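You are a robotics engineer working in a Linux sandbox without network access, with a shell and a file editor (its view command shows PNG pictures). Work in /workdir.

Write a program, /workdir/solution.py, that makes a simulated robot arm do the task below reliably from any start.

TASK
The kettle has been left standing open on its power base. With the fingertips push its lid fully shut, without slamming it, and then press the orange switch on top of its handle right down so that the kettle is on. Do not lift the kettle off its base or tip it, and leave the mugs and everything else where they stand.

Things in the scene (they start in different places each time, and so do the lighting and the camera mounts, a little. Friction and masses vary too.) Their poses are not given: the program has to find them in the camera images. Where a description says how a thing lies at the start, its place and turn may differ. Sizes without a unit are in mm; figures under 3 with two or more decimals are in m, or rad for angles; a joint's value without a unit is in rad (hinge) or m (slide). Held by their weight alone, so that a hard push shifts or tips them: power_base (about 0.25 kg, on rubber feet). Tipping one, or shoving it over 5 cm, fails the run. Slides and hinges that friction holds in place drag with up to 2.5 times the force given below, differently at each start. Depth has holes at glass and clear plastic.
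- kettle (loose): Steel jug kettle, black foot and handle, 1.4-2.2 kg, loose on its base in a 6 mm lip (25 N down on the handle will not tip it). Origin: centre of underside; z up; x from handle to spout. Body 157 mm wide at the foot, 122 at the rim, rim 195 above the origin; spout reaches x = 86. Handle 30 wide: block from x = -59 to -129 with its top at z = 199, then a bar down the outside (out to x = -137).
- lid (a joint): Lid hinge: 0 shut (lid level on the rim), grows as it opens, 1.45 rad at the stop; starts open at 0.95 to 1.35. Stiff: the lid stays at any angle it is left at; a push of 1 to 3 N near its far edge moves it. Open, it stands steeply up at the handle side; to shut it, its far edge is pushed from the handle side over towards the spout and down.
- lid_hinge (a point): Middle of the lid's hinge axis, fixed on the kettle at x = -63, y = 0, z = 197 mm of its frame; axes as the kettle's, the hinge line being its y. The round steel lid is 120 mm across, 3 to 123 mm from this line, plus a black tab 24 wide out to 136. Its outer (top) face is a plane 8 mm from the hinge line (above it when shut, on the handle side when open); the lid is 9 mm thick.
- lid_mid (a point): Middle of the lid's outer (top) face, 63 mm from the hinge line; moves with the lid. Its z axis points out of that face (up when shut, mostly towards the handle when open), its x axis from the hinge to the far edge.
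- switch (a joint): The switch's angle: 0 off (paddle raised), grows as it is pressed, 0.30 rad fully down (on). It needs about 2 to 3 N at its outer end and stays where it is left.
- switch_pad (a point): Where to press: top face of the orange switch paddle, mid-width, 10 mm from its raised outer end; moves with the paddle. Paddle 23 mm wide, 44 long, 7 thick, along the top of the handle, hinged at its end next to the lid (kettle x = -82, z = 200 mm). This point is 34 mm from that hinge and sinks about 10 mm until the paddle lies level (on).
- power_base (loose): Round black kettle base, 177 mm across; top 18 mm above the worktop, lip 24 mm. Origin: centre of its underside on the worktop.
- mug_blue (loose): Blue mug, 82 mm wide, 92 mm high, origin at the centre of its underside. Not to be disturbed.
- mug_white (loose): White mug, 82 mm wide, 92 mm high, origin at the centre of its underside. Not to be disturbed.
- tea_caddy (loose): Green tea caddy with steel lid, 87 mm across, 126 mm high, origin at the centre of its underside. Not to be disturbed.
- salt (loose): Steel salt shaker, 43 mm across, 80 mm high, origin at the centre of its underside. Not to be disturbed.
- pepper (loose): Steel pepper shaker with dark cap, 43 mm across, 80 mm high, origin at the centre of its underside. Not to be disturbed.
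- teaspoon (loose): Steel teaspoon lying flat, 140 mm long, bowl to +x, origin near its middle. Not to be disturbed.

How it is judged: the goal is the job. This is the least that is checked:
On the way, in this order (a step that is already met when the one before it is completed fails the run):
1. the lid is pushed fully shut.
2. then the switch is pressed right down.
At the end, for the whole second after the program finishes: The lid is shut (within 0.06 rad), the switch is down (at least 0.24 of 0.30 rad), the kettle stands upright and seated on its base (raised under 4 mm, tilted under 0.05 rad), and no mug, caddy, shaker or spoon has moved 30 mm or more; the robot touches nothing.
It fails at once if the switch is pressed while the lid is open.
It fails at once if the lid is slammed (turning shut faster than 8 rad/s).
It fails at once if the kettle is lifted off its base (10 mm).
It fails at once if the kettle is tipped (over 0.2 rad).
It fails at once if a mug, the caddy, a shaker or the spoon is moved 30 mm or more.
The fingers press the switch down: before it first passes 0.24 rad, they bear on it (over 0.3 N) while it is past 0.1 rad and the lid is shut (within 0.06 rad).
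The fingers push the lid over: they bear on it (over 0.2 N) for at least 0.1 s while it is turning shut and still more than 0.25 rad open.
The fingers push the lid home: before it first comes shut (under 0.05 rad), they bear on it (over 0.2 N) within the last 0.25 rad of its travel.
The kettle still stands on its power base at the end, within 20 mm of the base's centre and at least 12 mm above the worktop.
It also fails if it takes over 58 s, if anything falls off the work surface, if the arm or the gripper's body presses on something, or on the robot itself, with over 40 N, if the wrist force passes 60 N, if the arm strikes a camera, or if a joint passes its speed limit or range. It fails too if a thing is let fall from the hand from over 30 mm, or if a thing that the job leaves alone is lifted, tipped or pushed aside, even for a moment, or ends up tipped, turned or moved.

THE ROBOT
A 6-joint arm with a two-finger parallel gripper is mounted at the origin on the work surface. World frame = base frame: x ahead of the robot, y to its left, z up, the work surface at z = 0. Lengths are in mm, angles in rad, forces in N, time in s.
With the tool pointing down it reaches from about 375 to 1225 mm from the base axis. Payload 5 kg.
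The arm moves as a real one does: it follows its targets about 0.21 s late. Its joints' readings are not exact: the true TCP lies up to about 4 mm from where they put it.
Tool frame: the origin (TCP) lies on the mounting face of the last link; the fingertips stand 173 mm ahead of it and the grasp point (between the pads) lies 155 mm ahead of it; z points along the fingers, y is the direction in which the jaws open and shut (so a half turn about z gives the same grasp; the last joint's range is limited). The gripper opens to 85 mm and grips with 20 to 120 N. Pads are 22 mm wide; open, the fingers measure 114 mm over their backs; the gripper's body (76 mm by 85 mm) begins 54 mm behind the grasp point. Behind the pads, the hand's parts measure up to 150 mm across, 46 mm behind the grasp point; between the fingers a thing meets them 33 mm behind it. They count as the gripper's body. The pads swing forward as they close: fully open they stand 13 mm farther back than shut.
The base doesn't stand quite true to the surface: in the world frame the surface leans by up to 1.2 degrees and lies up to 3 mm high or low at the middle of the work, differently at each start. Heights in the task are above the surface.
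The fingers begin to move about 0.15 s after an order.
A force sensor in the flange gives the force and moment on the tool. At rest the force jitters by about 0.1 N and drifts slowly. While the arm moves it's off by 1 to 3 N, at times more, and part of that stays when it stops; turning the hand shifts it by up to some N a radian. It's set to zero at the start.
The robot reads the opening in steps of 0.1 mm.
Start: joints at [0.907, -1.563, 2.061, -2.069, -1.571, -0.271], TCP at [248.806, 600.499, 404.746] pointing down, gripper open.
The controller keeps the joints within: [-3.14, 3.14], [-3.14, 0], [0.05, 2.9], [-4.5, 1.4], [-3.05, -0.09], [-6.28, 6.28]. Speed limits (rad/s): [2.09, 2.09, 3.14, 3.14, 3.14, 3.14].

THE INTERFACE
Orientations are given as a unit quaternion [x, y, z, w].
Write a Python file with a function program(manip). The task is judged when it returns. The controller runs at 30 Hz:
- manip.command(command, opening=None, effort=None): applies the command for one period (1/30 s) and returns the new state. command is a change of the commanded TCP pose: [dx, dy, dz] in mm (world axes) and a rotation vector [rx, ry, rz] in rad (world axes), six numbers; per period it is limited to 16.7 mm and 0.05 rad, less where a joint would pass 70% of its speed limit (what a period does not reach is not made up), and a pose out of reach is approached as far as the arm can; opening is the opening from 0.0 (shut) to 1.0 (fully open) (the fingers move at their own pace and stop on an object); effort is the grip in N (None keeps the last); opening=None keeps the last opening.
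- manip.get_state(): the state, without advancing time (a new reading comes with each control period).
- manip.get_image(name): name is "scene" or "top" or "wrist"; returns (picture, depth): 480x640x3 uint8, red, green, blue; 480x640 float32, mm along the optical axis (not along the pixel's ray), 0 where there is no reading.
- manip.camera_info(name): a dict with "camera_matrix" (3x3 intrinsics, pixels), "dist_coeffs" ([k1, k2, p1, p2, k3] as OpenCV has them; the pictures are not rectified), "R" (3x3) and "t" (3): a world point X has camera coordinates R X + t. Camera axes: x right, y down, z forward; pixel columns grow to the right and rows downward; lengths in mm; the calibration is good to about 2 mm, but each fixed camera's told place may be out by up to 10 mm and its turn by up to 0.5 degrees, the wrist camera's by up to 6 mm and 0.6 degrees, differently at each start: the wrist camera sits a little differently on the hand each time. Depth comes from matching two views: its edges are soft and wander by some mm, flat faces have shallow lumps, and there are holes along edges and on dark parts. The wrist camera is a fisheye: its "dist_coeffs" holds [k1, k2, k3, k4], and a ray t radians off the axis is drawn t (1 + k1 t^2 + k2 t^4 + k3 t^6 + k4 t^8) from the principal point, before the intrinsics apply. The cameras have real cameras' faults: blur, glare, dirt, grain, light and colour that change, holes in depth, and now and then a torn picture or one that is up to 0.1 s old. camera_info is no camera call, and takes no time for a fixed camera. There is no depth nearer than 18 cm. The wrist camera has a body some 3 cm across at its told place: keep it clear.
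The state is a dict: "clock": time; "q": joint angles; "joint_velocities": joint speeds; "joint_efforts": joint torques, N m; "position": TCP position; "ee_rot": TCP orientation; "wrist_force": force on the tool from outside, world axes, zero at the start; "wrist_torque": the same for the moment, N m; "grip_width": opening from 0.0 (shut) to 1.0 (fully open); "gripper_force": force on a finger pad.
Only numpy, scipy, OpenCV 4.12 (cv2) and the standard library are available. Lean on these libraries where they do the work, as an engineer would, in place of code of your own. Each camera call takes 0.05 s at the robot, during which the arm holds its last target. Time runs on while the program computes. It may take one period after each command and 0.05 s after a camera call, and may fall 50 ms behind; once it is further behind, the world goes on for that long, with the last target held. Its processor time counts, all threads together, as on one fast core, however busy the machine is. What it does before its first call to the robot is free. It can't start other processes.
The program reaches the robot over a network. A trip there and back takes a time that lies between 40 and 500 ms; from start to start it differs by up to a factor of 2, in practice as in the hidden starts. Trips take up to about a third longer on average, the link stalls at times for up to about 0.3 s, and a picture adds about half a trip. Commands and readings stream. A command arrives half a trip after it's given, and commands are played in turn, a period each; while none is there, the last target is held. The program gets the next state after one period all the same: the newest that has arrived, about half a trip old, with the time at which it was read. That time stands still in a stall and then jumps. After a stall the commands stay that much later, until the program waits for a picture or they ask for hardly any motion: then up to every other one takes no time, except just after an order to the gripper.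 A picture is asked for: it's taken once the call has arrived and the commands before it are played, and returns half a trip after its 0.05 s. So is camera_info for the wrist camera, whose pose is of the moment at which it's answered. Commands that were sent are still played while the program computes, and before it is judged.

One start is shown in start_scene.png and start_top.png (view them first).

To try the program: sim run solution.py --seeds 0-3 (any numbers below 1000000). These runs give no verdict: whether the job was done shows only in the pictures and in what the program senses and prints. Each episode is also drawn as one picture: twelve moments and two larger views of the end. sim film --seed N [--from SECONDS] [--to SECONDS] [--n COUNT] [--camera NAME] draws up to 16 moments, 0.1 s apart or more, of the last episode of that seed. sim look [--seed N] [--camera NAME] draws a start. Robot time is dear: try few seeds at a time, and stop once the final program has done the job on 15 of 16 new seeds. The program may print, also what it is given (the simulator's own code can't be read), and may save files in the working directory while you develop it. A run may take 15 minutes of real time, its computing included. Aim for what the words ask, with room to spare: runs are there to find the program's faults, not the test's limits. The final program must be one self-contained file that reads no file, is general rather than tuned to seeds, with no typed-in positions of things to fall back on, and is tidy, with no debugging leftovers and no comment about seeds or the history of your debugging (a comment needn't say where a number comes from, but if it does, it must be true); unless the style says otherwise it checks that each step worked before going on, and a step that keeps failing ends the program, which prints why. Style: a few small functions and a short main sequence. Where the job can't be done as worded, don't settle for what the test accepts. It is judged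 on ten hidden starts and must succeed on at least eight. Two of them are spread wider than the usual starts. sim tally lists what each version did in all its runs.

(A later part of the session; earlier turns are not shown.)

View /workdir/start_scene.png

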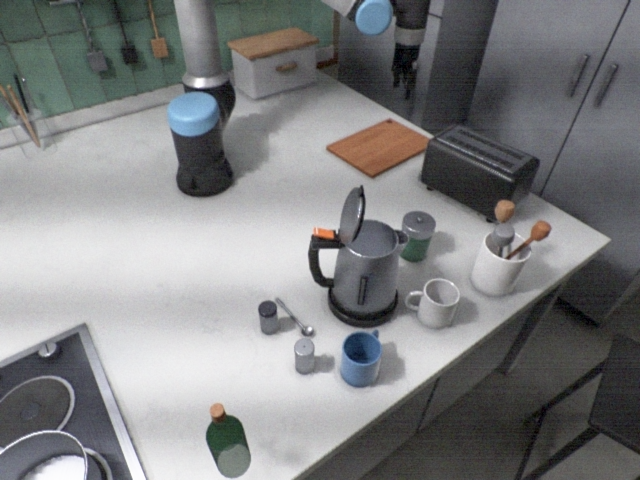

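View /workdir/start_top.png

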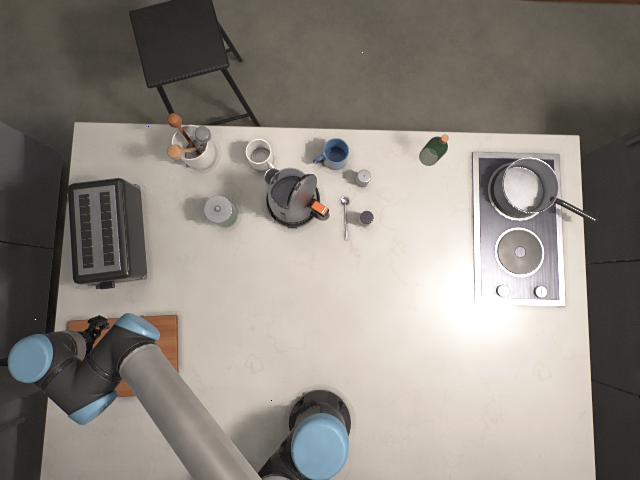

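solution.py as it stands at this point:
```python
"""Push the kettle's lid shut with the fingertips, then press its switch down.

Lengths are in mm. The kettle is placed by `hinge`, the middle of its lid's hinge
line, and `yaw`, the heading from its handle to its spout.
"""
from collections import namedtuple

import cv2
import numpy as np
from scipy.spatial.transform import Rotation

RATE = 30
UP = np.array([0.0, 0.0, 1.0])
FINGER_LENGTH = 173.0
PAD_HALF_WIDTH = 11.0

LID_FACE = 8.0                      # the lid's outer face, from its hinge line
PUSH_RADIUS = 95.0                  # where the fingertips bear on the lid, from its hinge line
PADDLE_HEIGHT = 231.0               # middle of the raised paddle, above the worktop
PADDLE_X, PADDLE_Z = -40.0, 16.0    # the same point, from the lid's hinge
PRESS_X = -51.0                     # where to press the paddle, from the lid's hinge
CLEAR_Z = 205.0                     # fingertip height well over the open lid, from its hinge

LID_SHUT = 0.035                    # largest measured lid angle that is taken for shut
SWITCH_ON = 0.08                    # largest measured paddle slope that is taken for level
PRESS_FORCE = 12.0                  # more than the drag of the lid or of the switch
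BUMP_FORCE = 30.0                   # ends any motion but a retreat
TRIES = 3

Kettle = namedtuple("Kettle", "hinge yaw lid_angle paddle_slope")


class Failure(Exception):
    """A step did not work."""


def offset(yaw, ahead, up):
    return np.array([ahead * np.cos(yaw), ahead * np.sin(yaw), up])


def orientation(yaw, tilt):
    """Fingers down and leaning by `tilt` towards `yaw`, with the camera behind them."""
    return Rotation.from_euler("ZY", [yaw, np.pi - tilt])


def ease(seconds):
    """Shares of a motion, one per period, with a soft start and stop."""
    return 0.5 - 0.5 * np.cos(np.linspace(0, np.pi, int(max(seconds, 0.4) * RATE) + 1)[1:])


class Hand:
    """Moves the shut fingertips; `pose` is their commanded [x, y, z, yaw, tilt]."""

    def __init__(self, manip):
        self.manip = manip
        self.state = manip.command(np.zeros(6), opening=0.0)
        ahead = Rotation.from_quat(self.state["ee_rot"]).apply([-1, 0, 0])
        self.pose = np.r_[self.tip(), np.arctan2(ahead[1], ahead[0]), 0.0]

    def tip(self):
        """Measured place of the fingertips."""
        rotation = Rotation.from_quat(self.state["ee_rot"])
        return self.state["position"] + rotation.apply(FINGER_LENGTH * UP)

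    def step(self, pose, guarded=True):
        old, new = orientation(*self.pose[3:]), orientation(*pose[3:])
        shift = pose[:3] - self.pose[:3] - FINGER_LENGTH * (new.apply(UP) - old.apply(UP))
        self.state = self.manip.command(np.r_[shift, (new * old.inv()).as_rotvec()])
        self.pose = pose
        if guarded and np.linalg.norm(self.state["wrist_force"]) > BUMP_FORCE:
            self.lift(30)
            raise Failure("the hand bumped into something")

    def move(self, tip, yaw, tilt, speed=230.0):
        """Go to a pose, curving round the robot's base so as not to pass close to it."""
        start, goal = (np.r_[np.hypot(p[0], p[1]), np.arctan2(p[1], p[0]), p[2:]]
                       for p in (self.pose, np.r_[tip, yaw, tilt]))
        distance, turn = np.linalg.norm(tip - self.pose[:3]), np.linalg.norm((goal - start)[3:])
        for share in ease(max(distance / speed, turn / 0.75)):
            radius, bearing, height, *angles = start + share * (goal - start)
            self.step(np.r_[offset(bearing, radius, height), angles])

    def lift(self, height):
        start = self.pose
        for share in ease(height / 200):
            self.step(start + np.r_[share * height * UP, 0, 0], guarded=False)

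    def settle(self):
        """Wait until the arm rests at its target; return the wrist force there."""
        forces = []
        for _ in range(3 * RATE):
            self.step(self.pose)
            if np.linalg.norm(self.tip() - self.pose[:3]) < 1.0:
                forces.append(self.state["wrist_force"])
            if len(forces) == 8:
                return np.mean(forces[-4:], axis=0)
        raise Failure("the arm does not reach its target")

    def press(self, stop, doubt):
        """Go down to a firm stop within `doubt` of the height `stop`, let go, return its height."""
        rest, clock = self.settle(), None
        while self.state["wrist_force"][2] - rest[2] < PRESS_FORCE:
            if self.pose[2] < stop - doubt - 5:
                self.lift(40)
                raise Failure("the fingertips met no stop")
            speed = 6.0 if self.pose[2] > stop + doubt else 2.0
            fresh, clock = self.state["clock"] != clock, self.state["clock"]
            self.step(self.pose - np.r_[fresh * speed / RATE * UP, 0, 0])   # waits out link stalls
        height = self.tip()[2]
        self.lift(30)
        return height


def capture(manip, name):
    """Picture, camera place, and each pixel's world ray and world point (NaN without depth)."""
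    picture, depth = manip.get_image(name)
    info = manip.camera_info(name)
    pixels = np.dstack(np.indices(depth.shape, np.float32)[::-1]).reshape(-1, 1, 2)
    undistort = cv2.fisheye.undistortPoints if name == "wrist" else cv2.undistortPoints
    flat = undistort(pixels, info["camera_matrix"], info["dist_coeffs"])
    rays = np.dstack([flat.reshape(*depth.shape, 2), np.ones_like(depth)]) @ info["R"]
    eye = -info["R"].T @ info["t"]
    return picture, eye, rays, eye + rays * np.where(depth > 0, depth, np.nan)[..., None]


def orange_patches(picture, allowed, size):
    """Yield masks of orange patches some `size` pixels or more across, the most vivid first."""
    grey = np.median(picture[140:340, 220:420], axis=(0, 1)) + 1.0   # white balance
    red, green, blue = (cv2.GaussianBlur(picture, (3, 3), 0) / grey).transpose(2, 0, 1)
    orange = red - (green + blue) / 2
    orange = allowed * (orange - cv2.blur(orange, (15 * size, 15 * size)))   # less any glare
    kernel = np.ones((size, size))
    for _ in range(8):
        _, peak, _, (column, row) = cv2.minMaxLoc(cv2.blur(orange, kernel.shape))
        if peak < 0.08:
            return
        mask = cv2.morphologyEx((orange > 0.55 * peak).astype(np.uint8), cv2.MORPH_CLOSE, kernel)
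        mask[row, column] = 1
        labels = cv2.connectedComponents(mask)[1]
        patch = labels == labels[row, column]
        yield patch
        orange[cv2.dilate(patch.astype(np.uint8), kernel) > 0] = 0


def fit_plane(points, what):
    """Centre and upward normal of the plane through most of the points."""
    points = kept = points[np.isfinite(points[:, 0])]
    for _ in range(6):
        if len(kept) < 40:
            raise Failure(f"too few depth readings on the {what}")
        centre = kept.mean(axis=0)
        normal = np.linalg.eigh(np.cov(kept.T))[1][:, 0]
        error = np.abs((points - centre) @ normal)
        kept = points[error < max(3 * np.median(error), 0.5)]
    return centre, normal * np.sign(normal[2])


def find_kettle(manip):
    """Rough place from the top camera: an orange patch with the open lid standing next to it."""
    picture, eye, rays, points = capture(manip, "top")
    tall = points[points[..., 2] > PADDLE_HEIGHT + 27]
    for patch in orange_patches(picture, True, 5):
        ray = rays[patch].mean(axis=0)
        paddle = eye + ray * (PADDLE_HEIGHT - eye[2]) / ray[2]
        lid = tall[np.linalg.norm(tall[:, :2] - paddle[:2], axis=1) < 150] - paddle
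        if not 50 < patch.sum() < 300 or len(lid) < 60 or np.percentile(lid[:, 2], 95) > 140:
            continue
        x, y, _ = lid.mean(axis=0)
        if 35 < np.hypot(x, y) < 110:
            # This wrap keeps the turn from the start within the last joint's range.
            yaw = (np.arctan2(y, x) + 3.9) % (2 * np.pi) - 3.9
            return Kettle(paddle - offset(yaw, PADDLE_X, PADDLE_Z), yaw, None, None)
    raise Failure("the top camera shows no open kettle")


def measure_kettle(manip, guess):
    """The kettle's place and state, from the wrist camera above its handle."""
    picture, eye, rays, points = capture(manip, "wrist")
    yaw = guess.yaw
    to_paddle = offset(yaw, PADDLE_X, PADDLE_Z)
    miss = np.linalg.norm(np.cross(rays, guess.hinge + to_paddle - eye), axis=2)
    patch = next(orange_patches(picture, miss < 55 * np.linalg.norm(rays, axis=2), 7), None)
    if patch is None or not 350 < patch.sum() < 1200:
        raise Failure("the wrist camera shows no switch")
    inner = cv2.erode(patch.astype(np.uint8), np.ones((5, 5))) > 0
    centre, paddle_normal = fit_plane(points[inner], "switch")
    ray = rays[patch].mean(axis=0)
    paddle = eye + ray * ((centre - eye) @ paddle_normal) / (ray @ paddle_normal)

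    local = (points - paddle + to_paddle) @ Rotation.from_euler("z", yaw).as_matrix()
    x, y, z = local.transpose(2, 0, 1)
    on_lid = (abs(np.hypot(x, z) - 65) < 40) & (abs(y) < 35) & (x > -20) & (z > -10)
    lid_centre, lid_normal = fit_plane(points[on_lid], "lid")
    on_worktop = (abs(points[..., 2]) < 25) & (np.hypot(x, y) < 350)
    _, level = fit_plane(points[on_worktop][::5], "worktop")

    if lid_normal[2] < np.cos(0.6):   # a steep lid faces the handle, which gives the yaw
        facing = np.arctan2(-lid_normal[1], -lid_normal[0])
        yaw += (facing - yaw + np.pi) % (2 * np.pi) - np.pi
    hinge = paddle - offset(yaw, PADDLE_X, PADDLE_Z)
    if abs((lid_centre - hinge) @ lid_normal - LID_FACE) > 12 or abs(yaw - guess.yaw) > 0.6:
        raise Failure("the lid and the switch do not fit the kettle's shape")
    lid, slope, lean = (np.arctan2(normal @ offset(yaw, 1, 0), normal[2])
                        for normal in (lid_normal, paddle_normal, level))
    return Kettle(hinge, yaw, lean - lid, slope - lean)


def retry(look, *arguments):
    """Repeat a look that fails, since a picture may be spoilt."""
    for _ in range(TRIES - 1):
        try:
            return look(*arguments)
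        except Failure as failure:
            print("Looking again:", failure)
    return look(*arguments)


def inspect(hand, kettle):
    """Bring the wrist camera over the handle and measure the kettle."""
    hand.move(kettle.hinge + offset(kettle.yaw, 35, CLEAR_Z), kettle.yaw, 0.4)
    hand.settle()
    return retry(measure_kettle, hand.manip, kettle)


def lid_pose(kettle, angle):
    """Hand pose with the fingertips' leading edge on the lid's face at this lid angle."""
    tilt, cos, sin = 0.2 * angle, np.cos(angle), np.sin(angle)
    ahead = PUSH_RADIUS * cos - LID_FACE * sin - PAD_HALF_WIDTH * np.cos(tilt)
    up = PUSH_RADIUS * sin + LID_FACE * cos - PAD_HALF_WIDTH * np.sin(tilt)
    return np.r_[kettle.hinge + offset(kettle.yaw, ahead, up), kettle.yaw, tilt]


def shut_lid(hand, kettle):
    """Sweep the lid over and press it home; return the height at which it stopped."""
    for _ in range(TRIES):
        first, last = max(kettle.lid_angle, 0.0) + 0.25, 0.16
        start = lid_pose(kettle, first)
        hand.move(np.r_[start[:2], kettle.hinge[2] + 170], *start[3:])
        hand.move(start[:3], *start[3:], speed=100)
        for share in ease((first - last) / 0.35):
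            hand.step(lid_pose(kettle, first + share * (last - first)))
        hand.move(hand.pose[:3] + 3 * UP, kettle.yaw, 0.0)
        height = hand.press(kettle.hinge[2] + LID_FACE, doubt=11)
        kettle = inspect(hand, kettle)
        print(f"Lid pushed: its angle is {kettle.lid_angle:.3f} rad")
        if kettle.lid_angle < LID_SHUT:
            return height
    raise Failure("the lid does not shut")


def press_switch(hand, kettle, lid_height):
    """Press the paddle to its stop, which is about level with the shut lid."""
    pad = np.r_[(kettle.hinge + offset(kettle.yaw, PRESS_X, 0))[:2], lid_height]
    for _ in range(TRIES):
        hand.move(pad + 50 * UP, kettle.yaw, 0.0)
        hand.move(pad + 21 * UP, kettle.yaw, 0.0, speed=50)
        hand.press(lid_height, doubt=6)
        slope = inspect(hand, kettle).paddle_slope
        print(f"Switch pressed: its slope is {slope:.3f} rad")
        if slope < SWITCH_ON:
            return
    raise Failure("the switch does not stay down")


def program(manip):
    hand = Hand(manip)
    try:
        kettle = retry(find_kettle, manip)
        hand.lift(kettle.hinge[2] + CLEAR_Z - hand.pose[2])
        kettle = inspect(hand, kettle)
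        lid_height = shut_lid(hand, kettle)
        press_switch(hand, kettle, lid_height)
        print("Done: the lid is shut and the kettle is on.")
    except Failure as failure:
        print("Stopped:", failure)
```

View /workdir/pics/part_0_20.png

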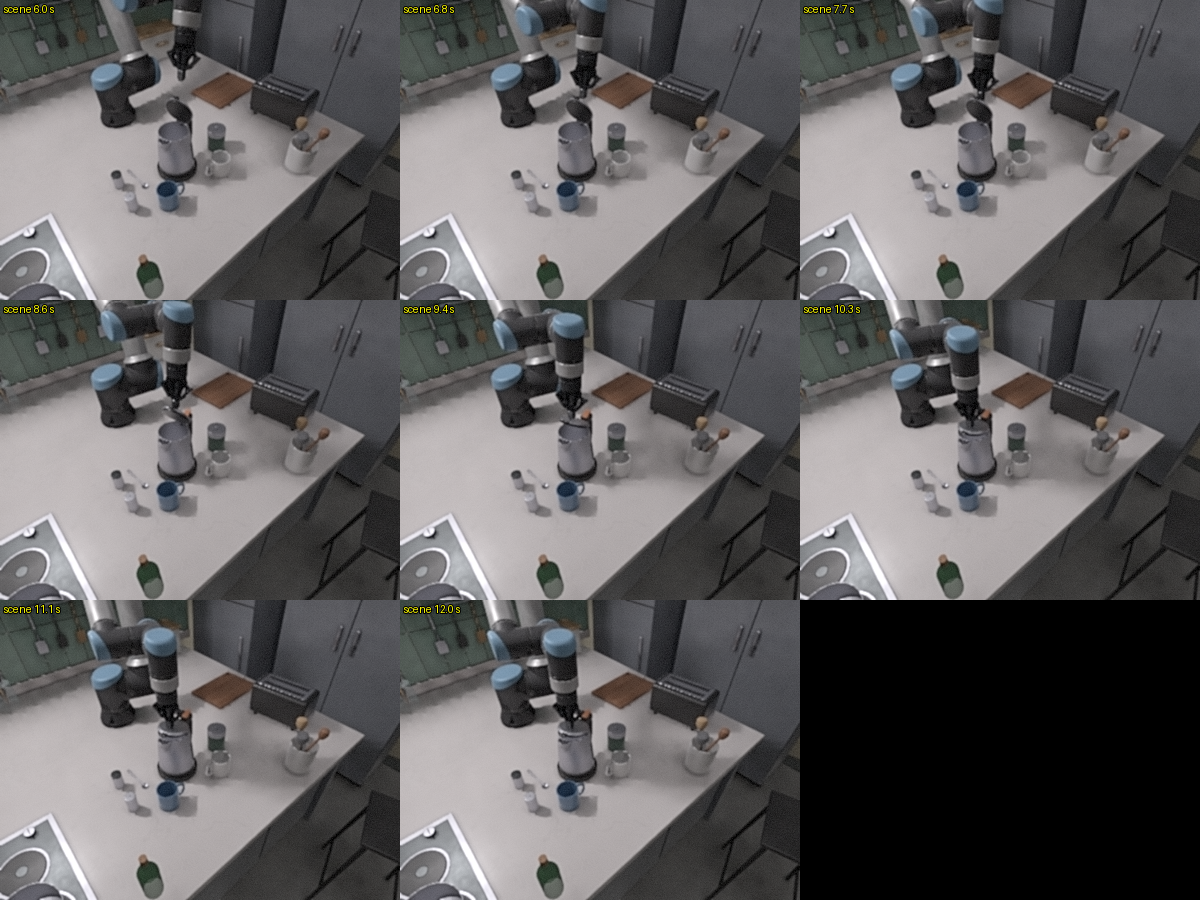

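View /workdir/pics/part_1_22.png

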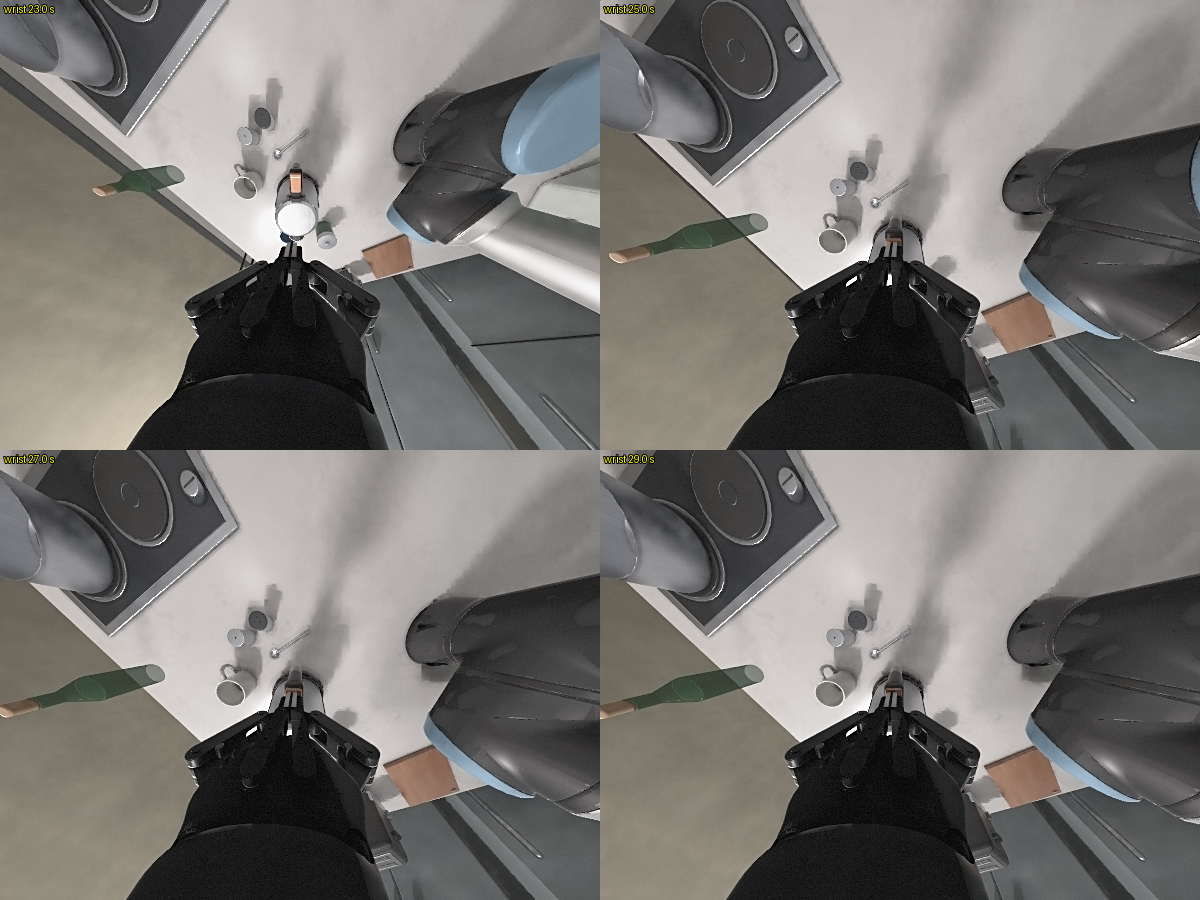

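```bash
cd /workdir; python3 - <<'E'
s=open('solution.py').read()
def rep(a,b):
    global s
    assert a in s,a
    s=s.replace(a,b)
rep('''        distance, turn = np.linalg.norm(tip - self.pose[:3]), np.linalg.norm((goal - start)[3:])
        for share in ease(max(distance / speed, turn / 0.75)):
''','''        distance, turn = np.linalg.norm(tip - self.pose[:3]), abs(goal - start)[[1, 3, 4]].sum()
        for share in ease(max(distance / speed, turn / TURN_SPEED)):
''')
rep('''FINGER_LENGTH = 173.0
''','''TURN_SPEED = 1.1                    # mean rate of bearing, yaw and tilt together, rad/s
FINGER_LENGTH = 173.0
''')
a=s.index('def retry'); b=s.index('def lid_pose')
s=s[:a]+'''def retry(look):
    """Call look(attempt) until it works, since a picture may be spoilt."""
    for attempt in range(TRIES - 1):
        try:
            return look(attempt)
        except Unseen as failure:
            print("Looking again:", failure)
    return look(TRIES - 1)


def inspect(hand, kettle):
    """Measure the kettle with the wrist camera, from another place if a look fails."""
    def look(attempt):
        ahead = (35, 60, 15)[attempt]
        hand.move(kettle.hinge + offset(kettle.yaw, ahead, CLEAR_Z), kettle.yaw, 0.4)
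        hand.settle()
        return measure_kettle(hand.manip, kettle)
    return retry(look)


'''+s[b:]
rep('''    """A step did not work."""
''','''    """A step did not work."""


class Unseen(Failure):
    """A picture did not show what was looked for."""
''')
for t in ['f"too few','"the top camera','"the wrist camera','"the lid and the']: rep('Failure('+t,'Unseen('+t)
rep('retry(find_kettle, manip)','retry(lambda _: find_kettle(manip))')
rep('''    """Press the paddle to its stop, which is about level with the shut lid."""
    pad = np.r_[(kettle.hinge + offset(kettle.yaw, PRESS_X, 0))[:2], lid_height]
''','''    """Press the paddle to its stop, which lies about 2 mm higher than the shut lid."""
    pad = np.r_[(kettle.hinge + offset(kettle.yaw, PRESS_X, 0))[:2], lid_height + 2]
''')
rep('hand.press(lid_height, doubt=6)','hand.press(pad[2], doubt=6)')
open('solution.py','w').write(s)
E
sim run solution.py --seeds 100-105
```

```text
seed 100: ran (35.98 s, 0.28 s of it while the program computed)
  peaks (forces smoothed over 0.04 s; joint_speed as a share of its limit): {'wrist_N': 18.0, 'joint_speed': 0.54}
  printed:
    Lid pushed: its angle is -0.003 rad
    Switch pressed: its slope is -0.003 rad
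    Done: the lid is shut and the kettle is on.
seed 101: ran (36.64 s, 0.28 s of it while the program computed)
  peaks (forces smoothed over 0.04 s; joint_speed as a share of its limit): {'wrist_N': 18.95, 'joint_speed': 0.53}
  printed:
    Lid pushed: its angle is 0.000 rad
    Switch pressed: its slope is 0.010 rad
    Done: the lid is shut and the kettle is on.
seed 102: ran (33.06 s, 0.28 s of it while the program computed)
  peaks (forces smoothed over 0.04 s; joint_speed as a share of its limit): {'wrist_N': 18.52, 'joint_speed': 0.53}
  printed:
    Lid pushed: its angle is -0.000 rad
    Switch pressed: its slope is 0.012 rad
    Done: the lid is shut and the kettle is on.
seed 103: ran (34.33 s, 0.3 s of it while the program computed)
  peaks (forces smoothed over 0.04 s; joint_speed as a share of its limit): {'wrist_N': 18.58, 'joint_speed': 0.39}
  printed:
    Lid pushed: its angle is -0.002 rad
    Switch pressed: its slope is -0.009 rad
    Done: the lid is shut and the kettle is on.
seed 104: ran (36.48 s, 0.17 s of it while the program computed)
  peaks (forces smoothed over 0.04 s; joint_speed as a share of its limit): {'wrist_N': 19.17, 'joint_speed': 0.53}
  printed:
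    Lid pushed: its angle is 0.001 rad
    Switch pressed: its slope is 0.013 rad
    Done: the lid is shut and the kettle is on.
seed 105: ran (34.33 s, 0.22 s of it while the program computed)
  peaks (forces smoothed over 0.04 s; joint_speed as a share of its limit): {'wrist_N': 18.04, 'joint_speed': 0.53}
  printed:
    Lid pushed: its angle is 0.000 rad
    Switch pressed: its slope is -0.010 rad
    Done: the lid is shut and the kettle is on.
seed 100 drawn, picture: /workdir/pics/film_18_100.png
seed 101 drawn, picture: /workdir/pics/film_18_101.png
seed 102 drawn, picture: /workdir/pics/film_18_102.png
seed 103 drawn, picture: /workdir/pics/film_18_103.png
seed 104 drawn, picture: /workdir/pics/film_18_104.png
seed 105 drawn, picture: /workdir/pics/film_18_105.png
6 run
```

```bash
cd /workdir; sim run solution.py --seeds 106-110 | grep -v drawn; sim run solution.py --seeds 111-115 | grep -v drawn; ls pics | grep film | tail -20
```

```text
seed 106: ran (35.63 s, 0.28 s of it while the program computed)
  peaks (forces smoothed over 0.04 s; joint_speed as a share of its limit): {'wrist_N': 20.73, 'joint_speed': 0.41}
  printed:
    Lid pushed: its angle is 0.004 rad
    Switch pressed: its slope is 0.005 rad
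    Done: the lid is shut and the kettle is on.
seed 107: ran (32.81 s, 0.26 s of it while the program computed)
  peaks (forces smoothed over 0.04 s; joint_speed as a share of its limit): {'wrist_N': 19.72, 'joint_speed': 0.47}
  printed:
    Lid pushed: its angle is 0.000 rad
    Switch pressed: its slope is 0.018 rad
    Done: the lid is shut and the kettle is on.
seed 108: ran (34.05 s, 0.26 s of it while the program computed)
  peaks (forces smoothed over 0.04 s; joint_speed as a share of its limit): {'wrist_N': 18.65, 'joint_speed': 0.5}
  printed:
    Lid pushed: its angle is -0.002 rad
    Switch pressed: its slope is 0.012 rad
    Done: the lid is shut and the kettle is on.
seed 109: ran (33.93 s, 0.24 s of it while the program computed)
  peaks (forces smoothed over 0.04 s; joint_speed as a share of its limit): {'wrist_N': 20.0, 'joint_speed': 0.33}
  printed:
    Lid pushed: its angle is -0.000 rad
    Switch pressed: its slope is 0.011 rad
    Done: the lid is shut and the kettle is on.
seed 110: ran (35.09 s, 0.22 s of it while the program computed)
  peaks (forces smoothed over 0.04 s; joint_speed as a share of its limit): {'wrist_N': 18.7, 'joint_speed': 0.3}
  printed:
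    Lid pushed: its angle is -0.007 rad
    Switch pressed: its slope is 0.017 rad
    Done: the lid is shut and the kettle is on.
5 run
seed 111: ran (36.37 s, 0.27 s of it while the program computed)
  peaks (forces smoothed over 0.04 s; joint_speed as a share of its limit): {'wrist_N': 17.94, 'joint_speed': 0.54}
  printed:
    Lid pushed: its angle is -0.002 rad
    Switch pressed: its slope is 0.024 rad
    Done: the lid is shut and the kettle is on.
seed 112: ran (34.86 s, 0.19 s of it while the program computed)
  peaks (forces smoothed over 0.04 s; joint_speed as a share of its limit): {'wrist_N': 17.82, 'joint_speed': 0.54}
  printed:
    Lid pushed: its angle is 0.005 rad
    Switch pressed: its slope is 0.010 rad
    Done: the lid is shut and the kettle is on.
seed 113: ran (32.39 s, 0.25 s of it while the program computed)
  peaks (forces smoothed over 0.04 s; joint_speed as a share of its limit): {'wrist_N': 18.67, 'joint_speed': 0.5}
  printed:
    Lid pushed: its angle is -0.004 rad
    Switch pressed: its slope is -0.035 rad
    Done: the lid is shut and the kettle is on.
seed 114: ran (32.88 s, 0.27 s of it while the program computed)
  peaks (forces smoothed over 0.04 s; joint_speed as a share of its limit): {'wrist_N': 17.41, 'joint_speed': 0.47}
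  printed:
    Lid pushed: its angle is -0.003 rad
    Switch pressed: its slope is -0.017 rad
    Done: the lid is shut and the kettle is on.
seed 115: ran (31.26 s, 0.26 s of it while the program computed)
  peaks (forces smoothed over 0.04 s; joint_speed as a share of its limit): {'wrist_N': 19.21, 'joint_speed': 0.51}
  printed:
    Lid pushed: its angle is -0.003 rad
    Switch pressed: its slope is -0.004 rad
    Done: the lid is shut and the kettle is on.
5 run
film_18_102.png
film_18_103.png
film_18_104.png
film_18_105.png
film_23_106.png
film_23_107.png
film_23_108.png
film_23_109.png
film_23_110.png
film_28_111.png
film_28_112.png
film_28_113.png
film_28_114.png
film_28_115.png
film_7_4.png
film_7_5.png
film_7_6.png
film_7_7.png
film_9_22.png
film_9_23.png
```

```bash
cd /workdir; python3 - <<'E'
import cv2,glob,numpy as np
T=[]
for s in range(100,116):
    im=cv2.imread(glob.glob(f'pics/film_*_{s}.png')[0])
    a=im[40:190,70:250]; b=im[490:640,970:1150]
    T.append(cv2.resize(np.hstack([a,b]),None,fx=1.4,fy=1.4,interpolation=cv2.INTER_CUBIC))
cv2.imwrite('m.png',np.vstack([np.hstack(T[i:i+4]) for i in range(0,16,4)]))
E
sim tally; grep -n "seed\|open(" solution.py
```

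View /workdir/m.png

```text
version 1, cap.py: 3 runs, on seeds 1-3; peak wrist force 0 N, highest fall 0 mm, largest shift of a thing to be left alone 0 mm
version 2, cap2.py: 4 runs, on seeds 4-7; peak wrist force 2 N, highest fall 0 mm, largest shift of a thing to be left alone 0 mm
version 3, dbg.py: 2 runs, on seeds 22-23; peak wrist force 20 N, highest fall 0 mm, largest shift of a thing to be left alone 0 mm
version 4, dbg.py: 3 runs, on seeds 20-22; peak wrist force 20 N, highest fall 0 mm, largest shift of a thing to be left alone 0 mm
version 5, solution.py as it stands: 16 runs, on seeds 100-115; peak wrist force 21 N, highest fall 0 mm, largest shift of a thing to be left alone 0 mm
```

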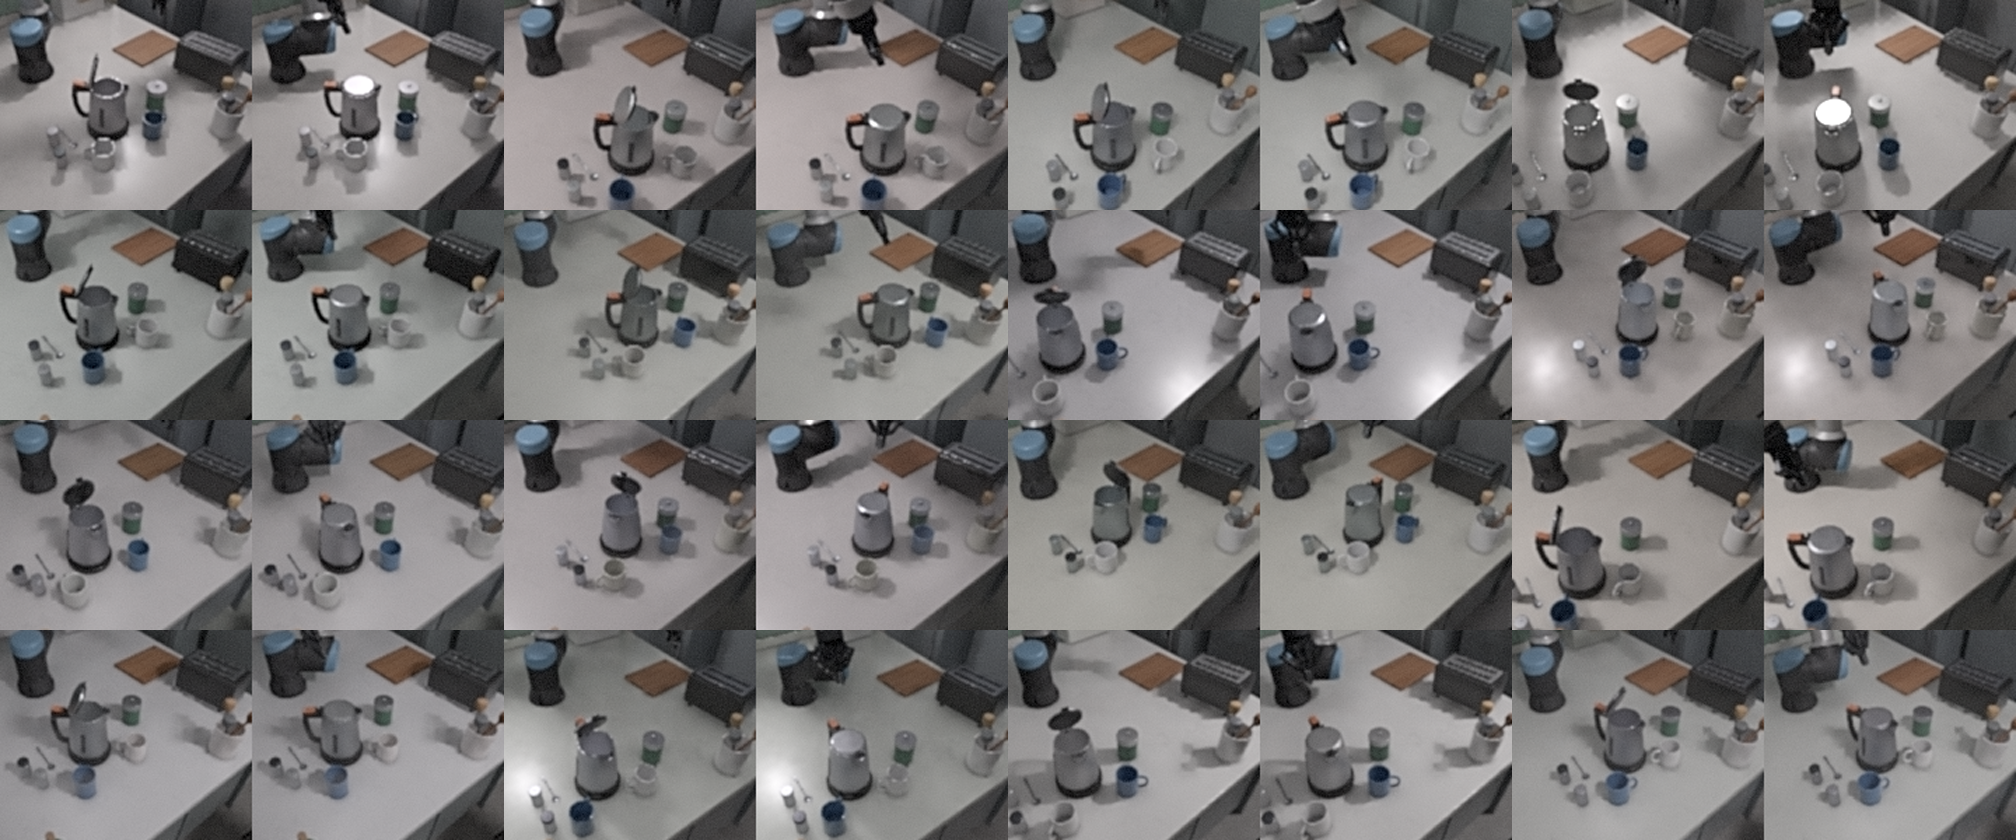

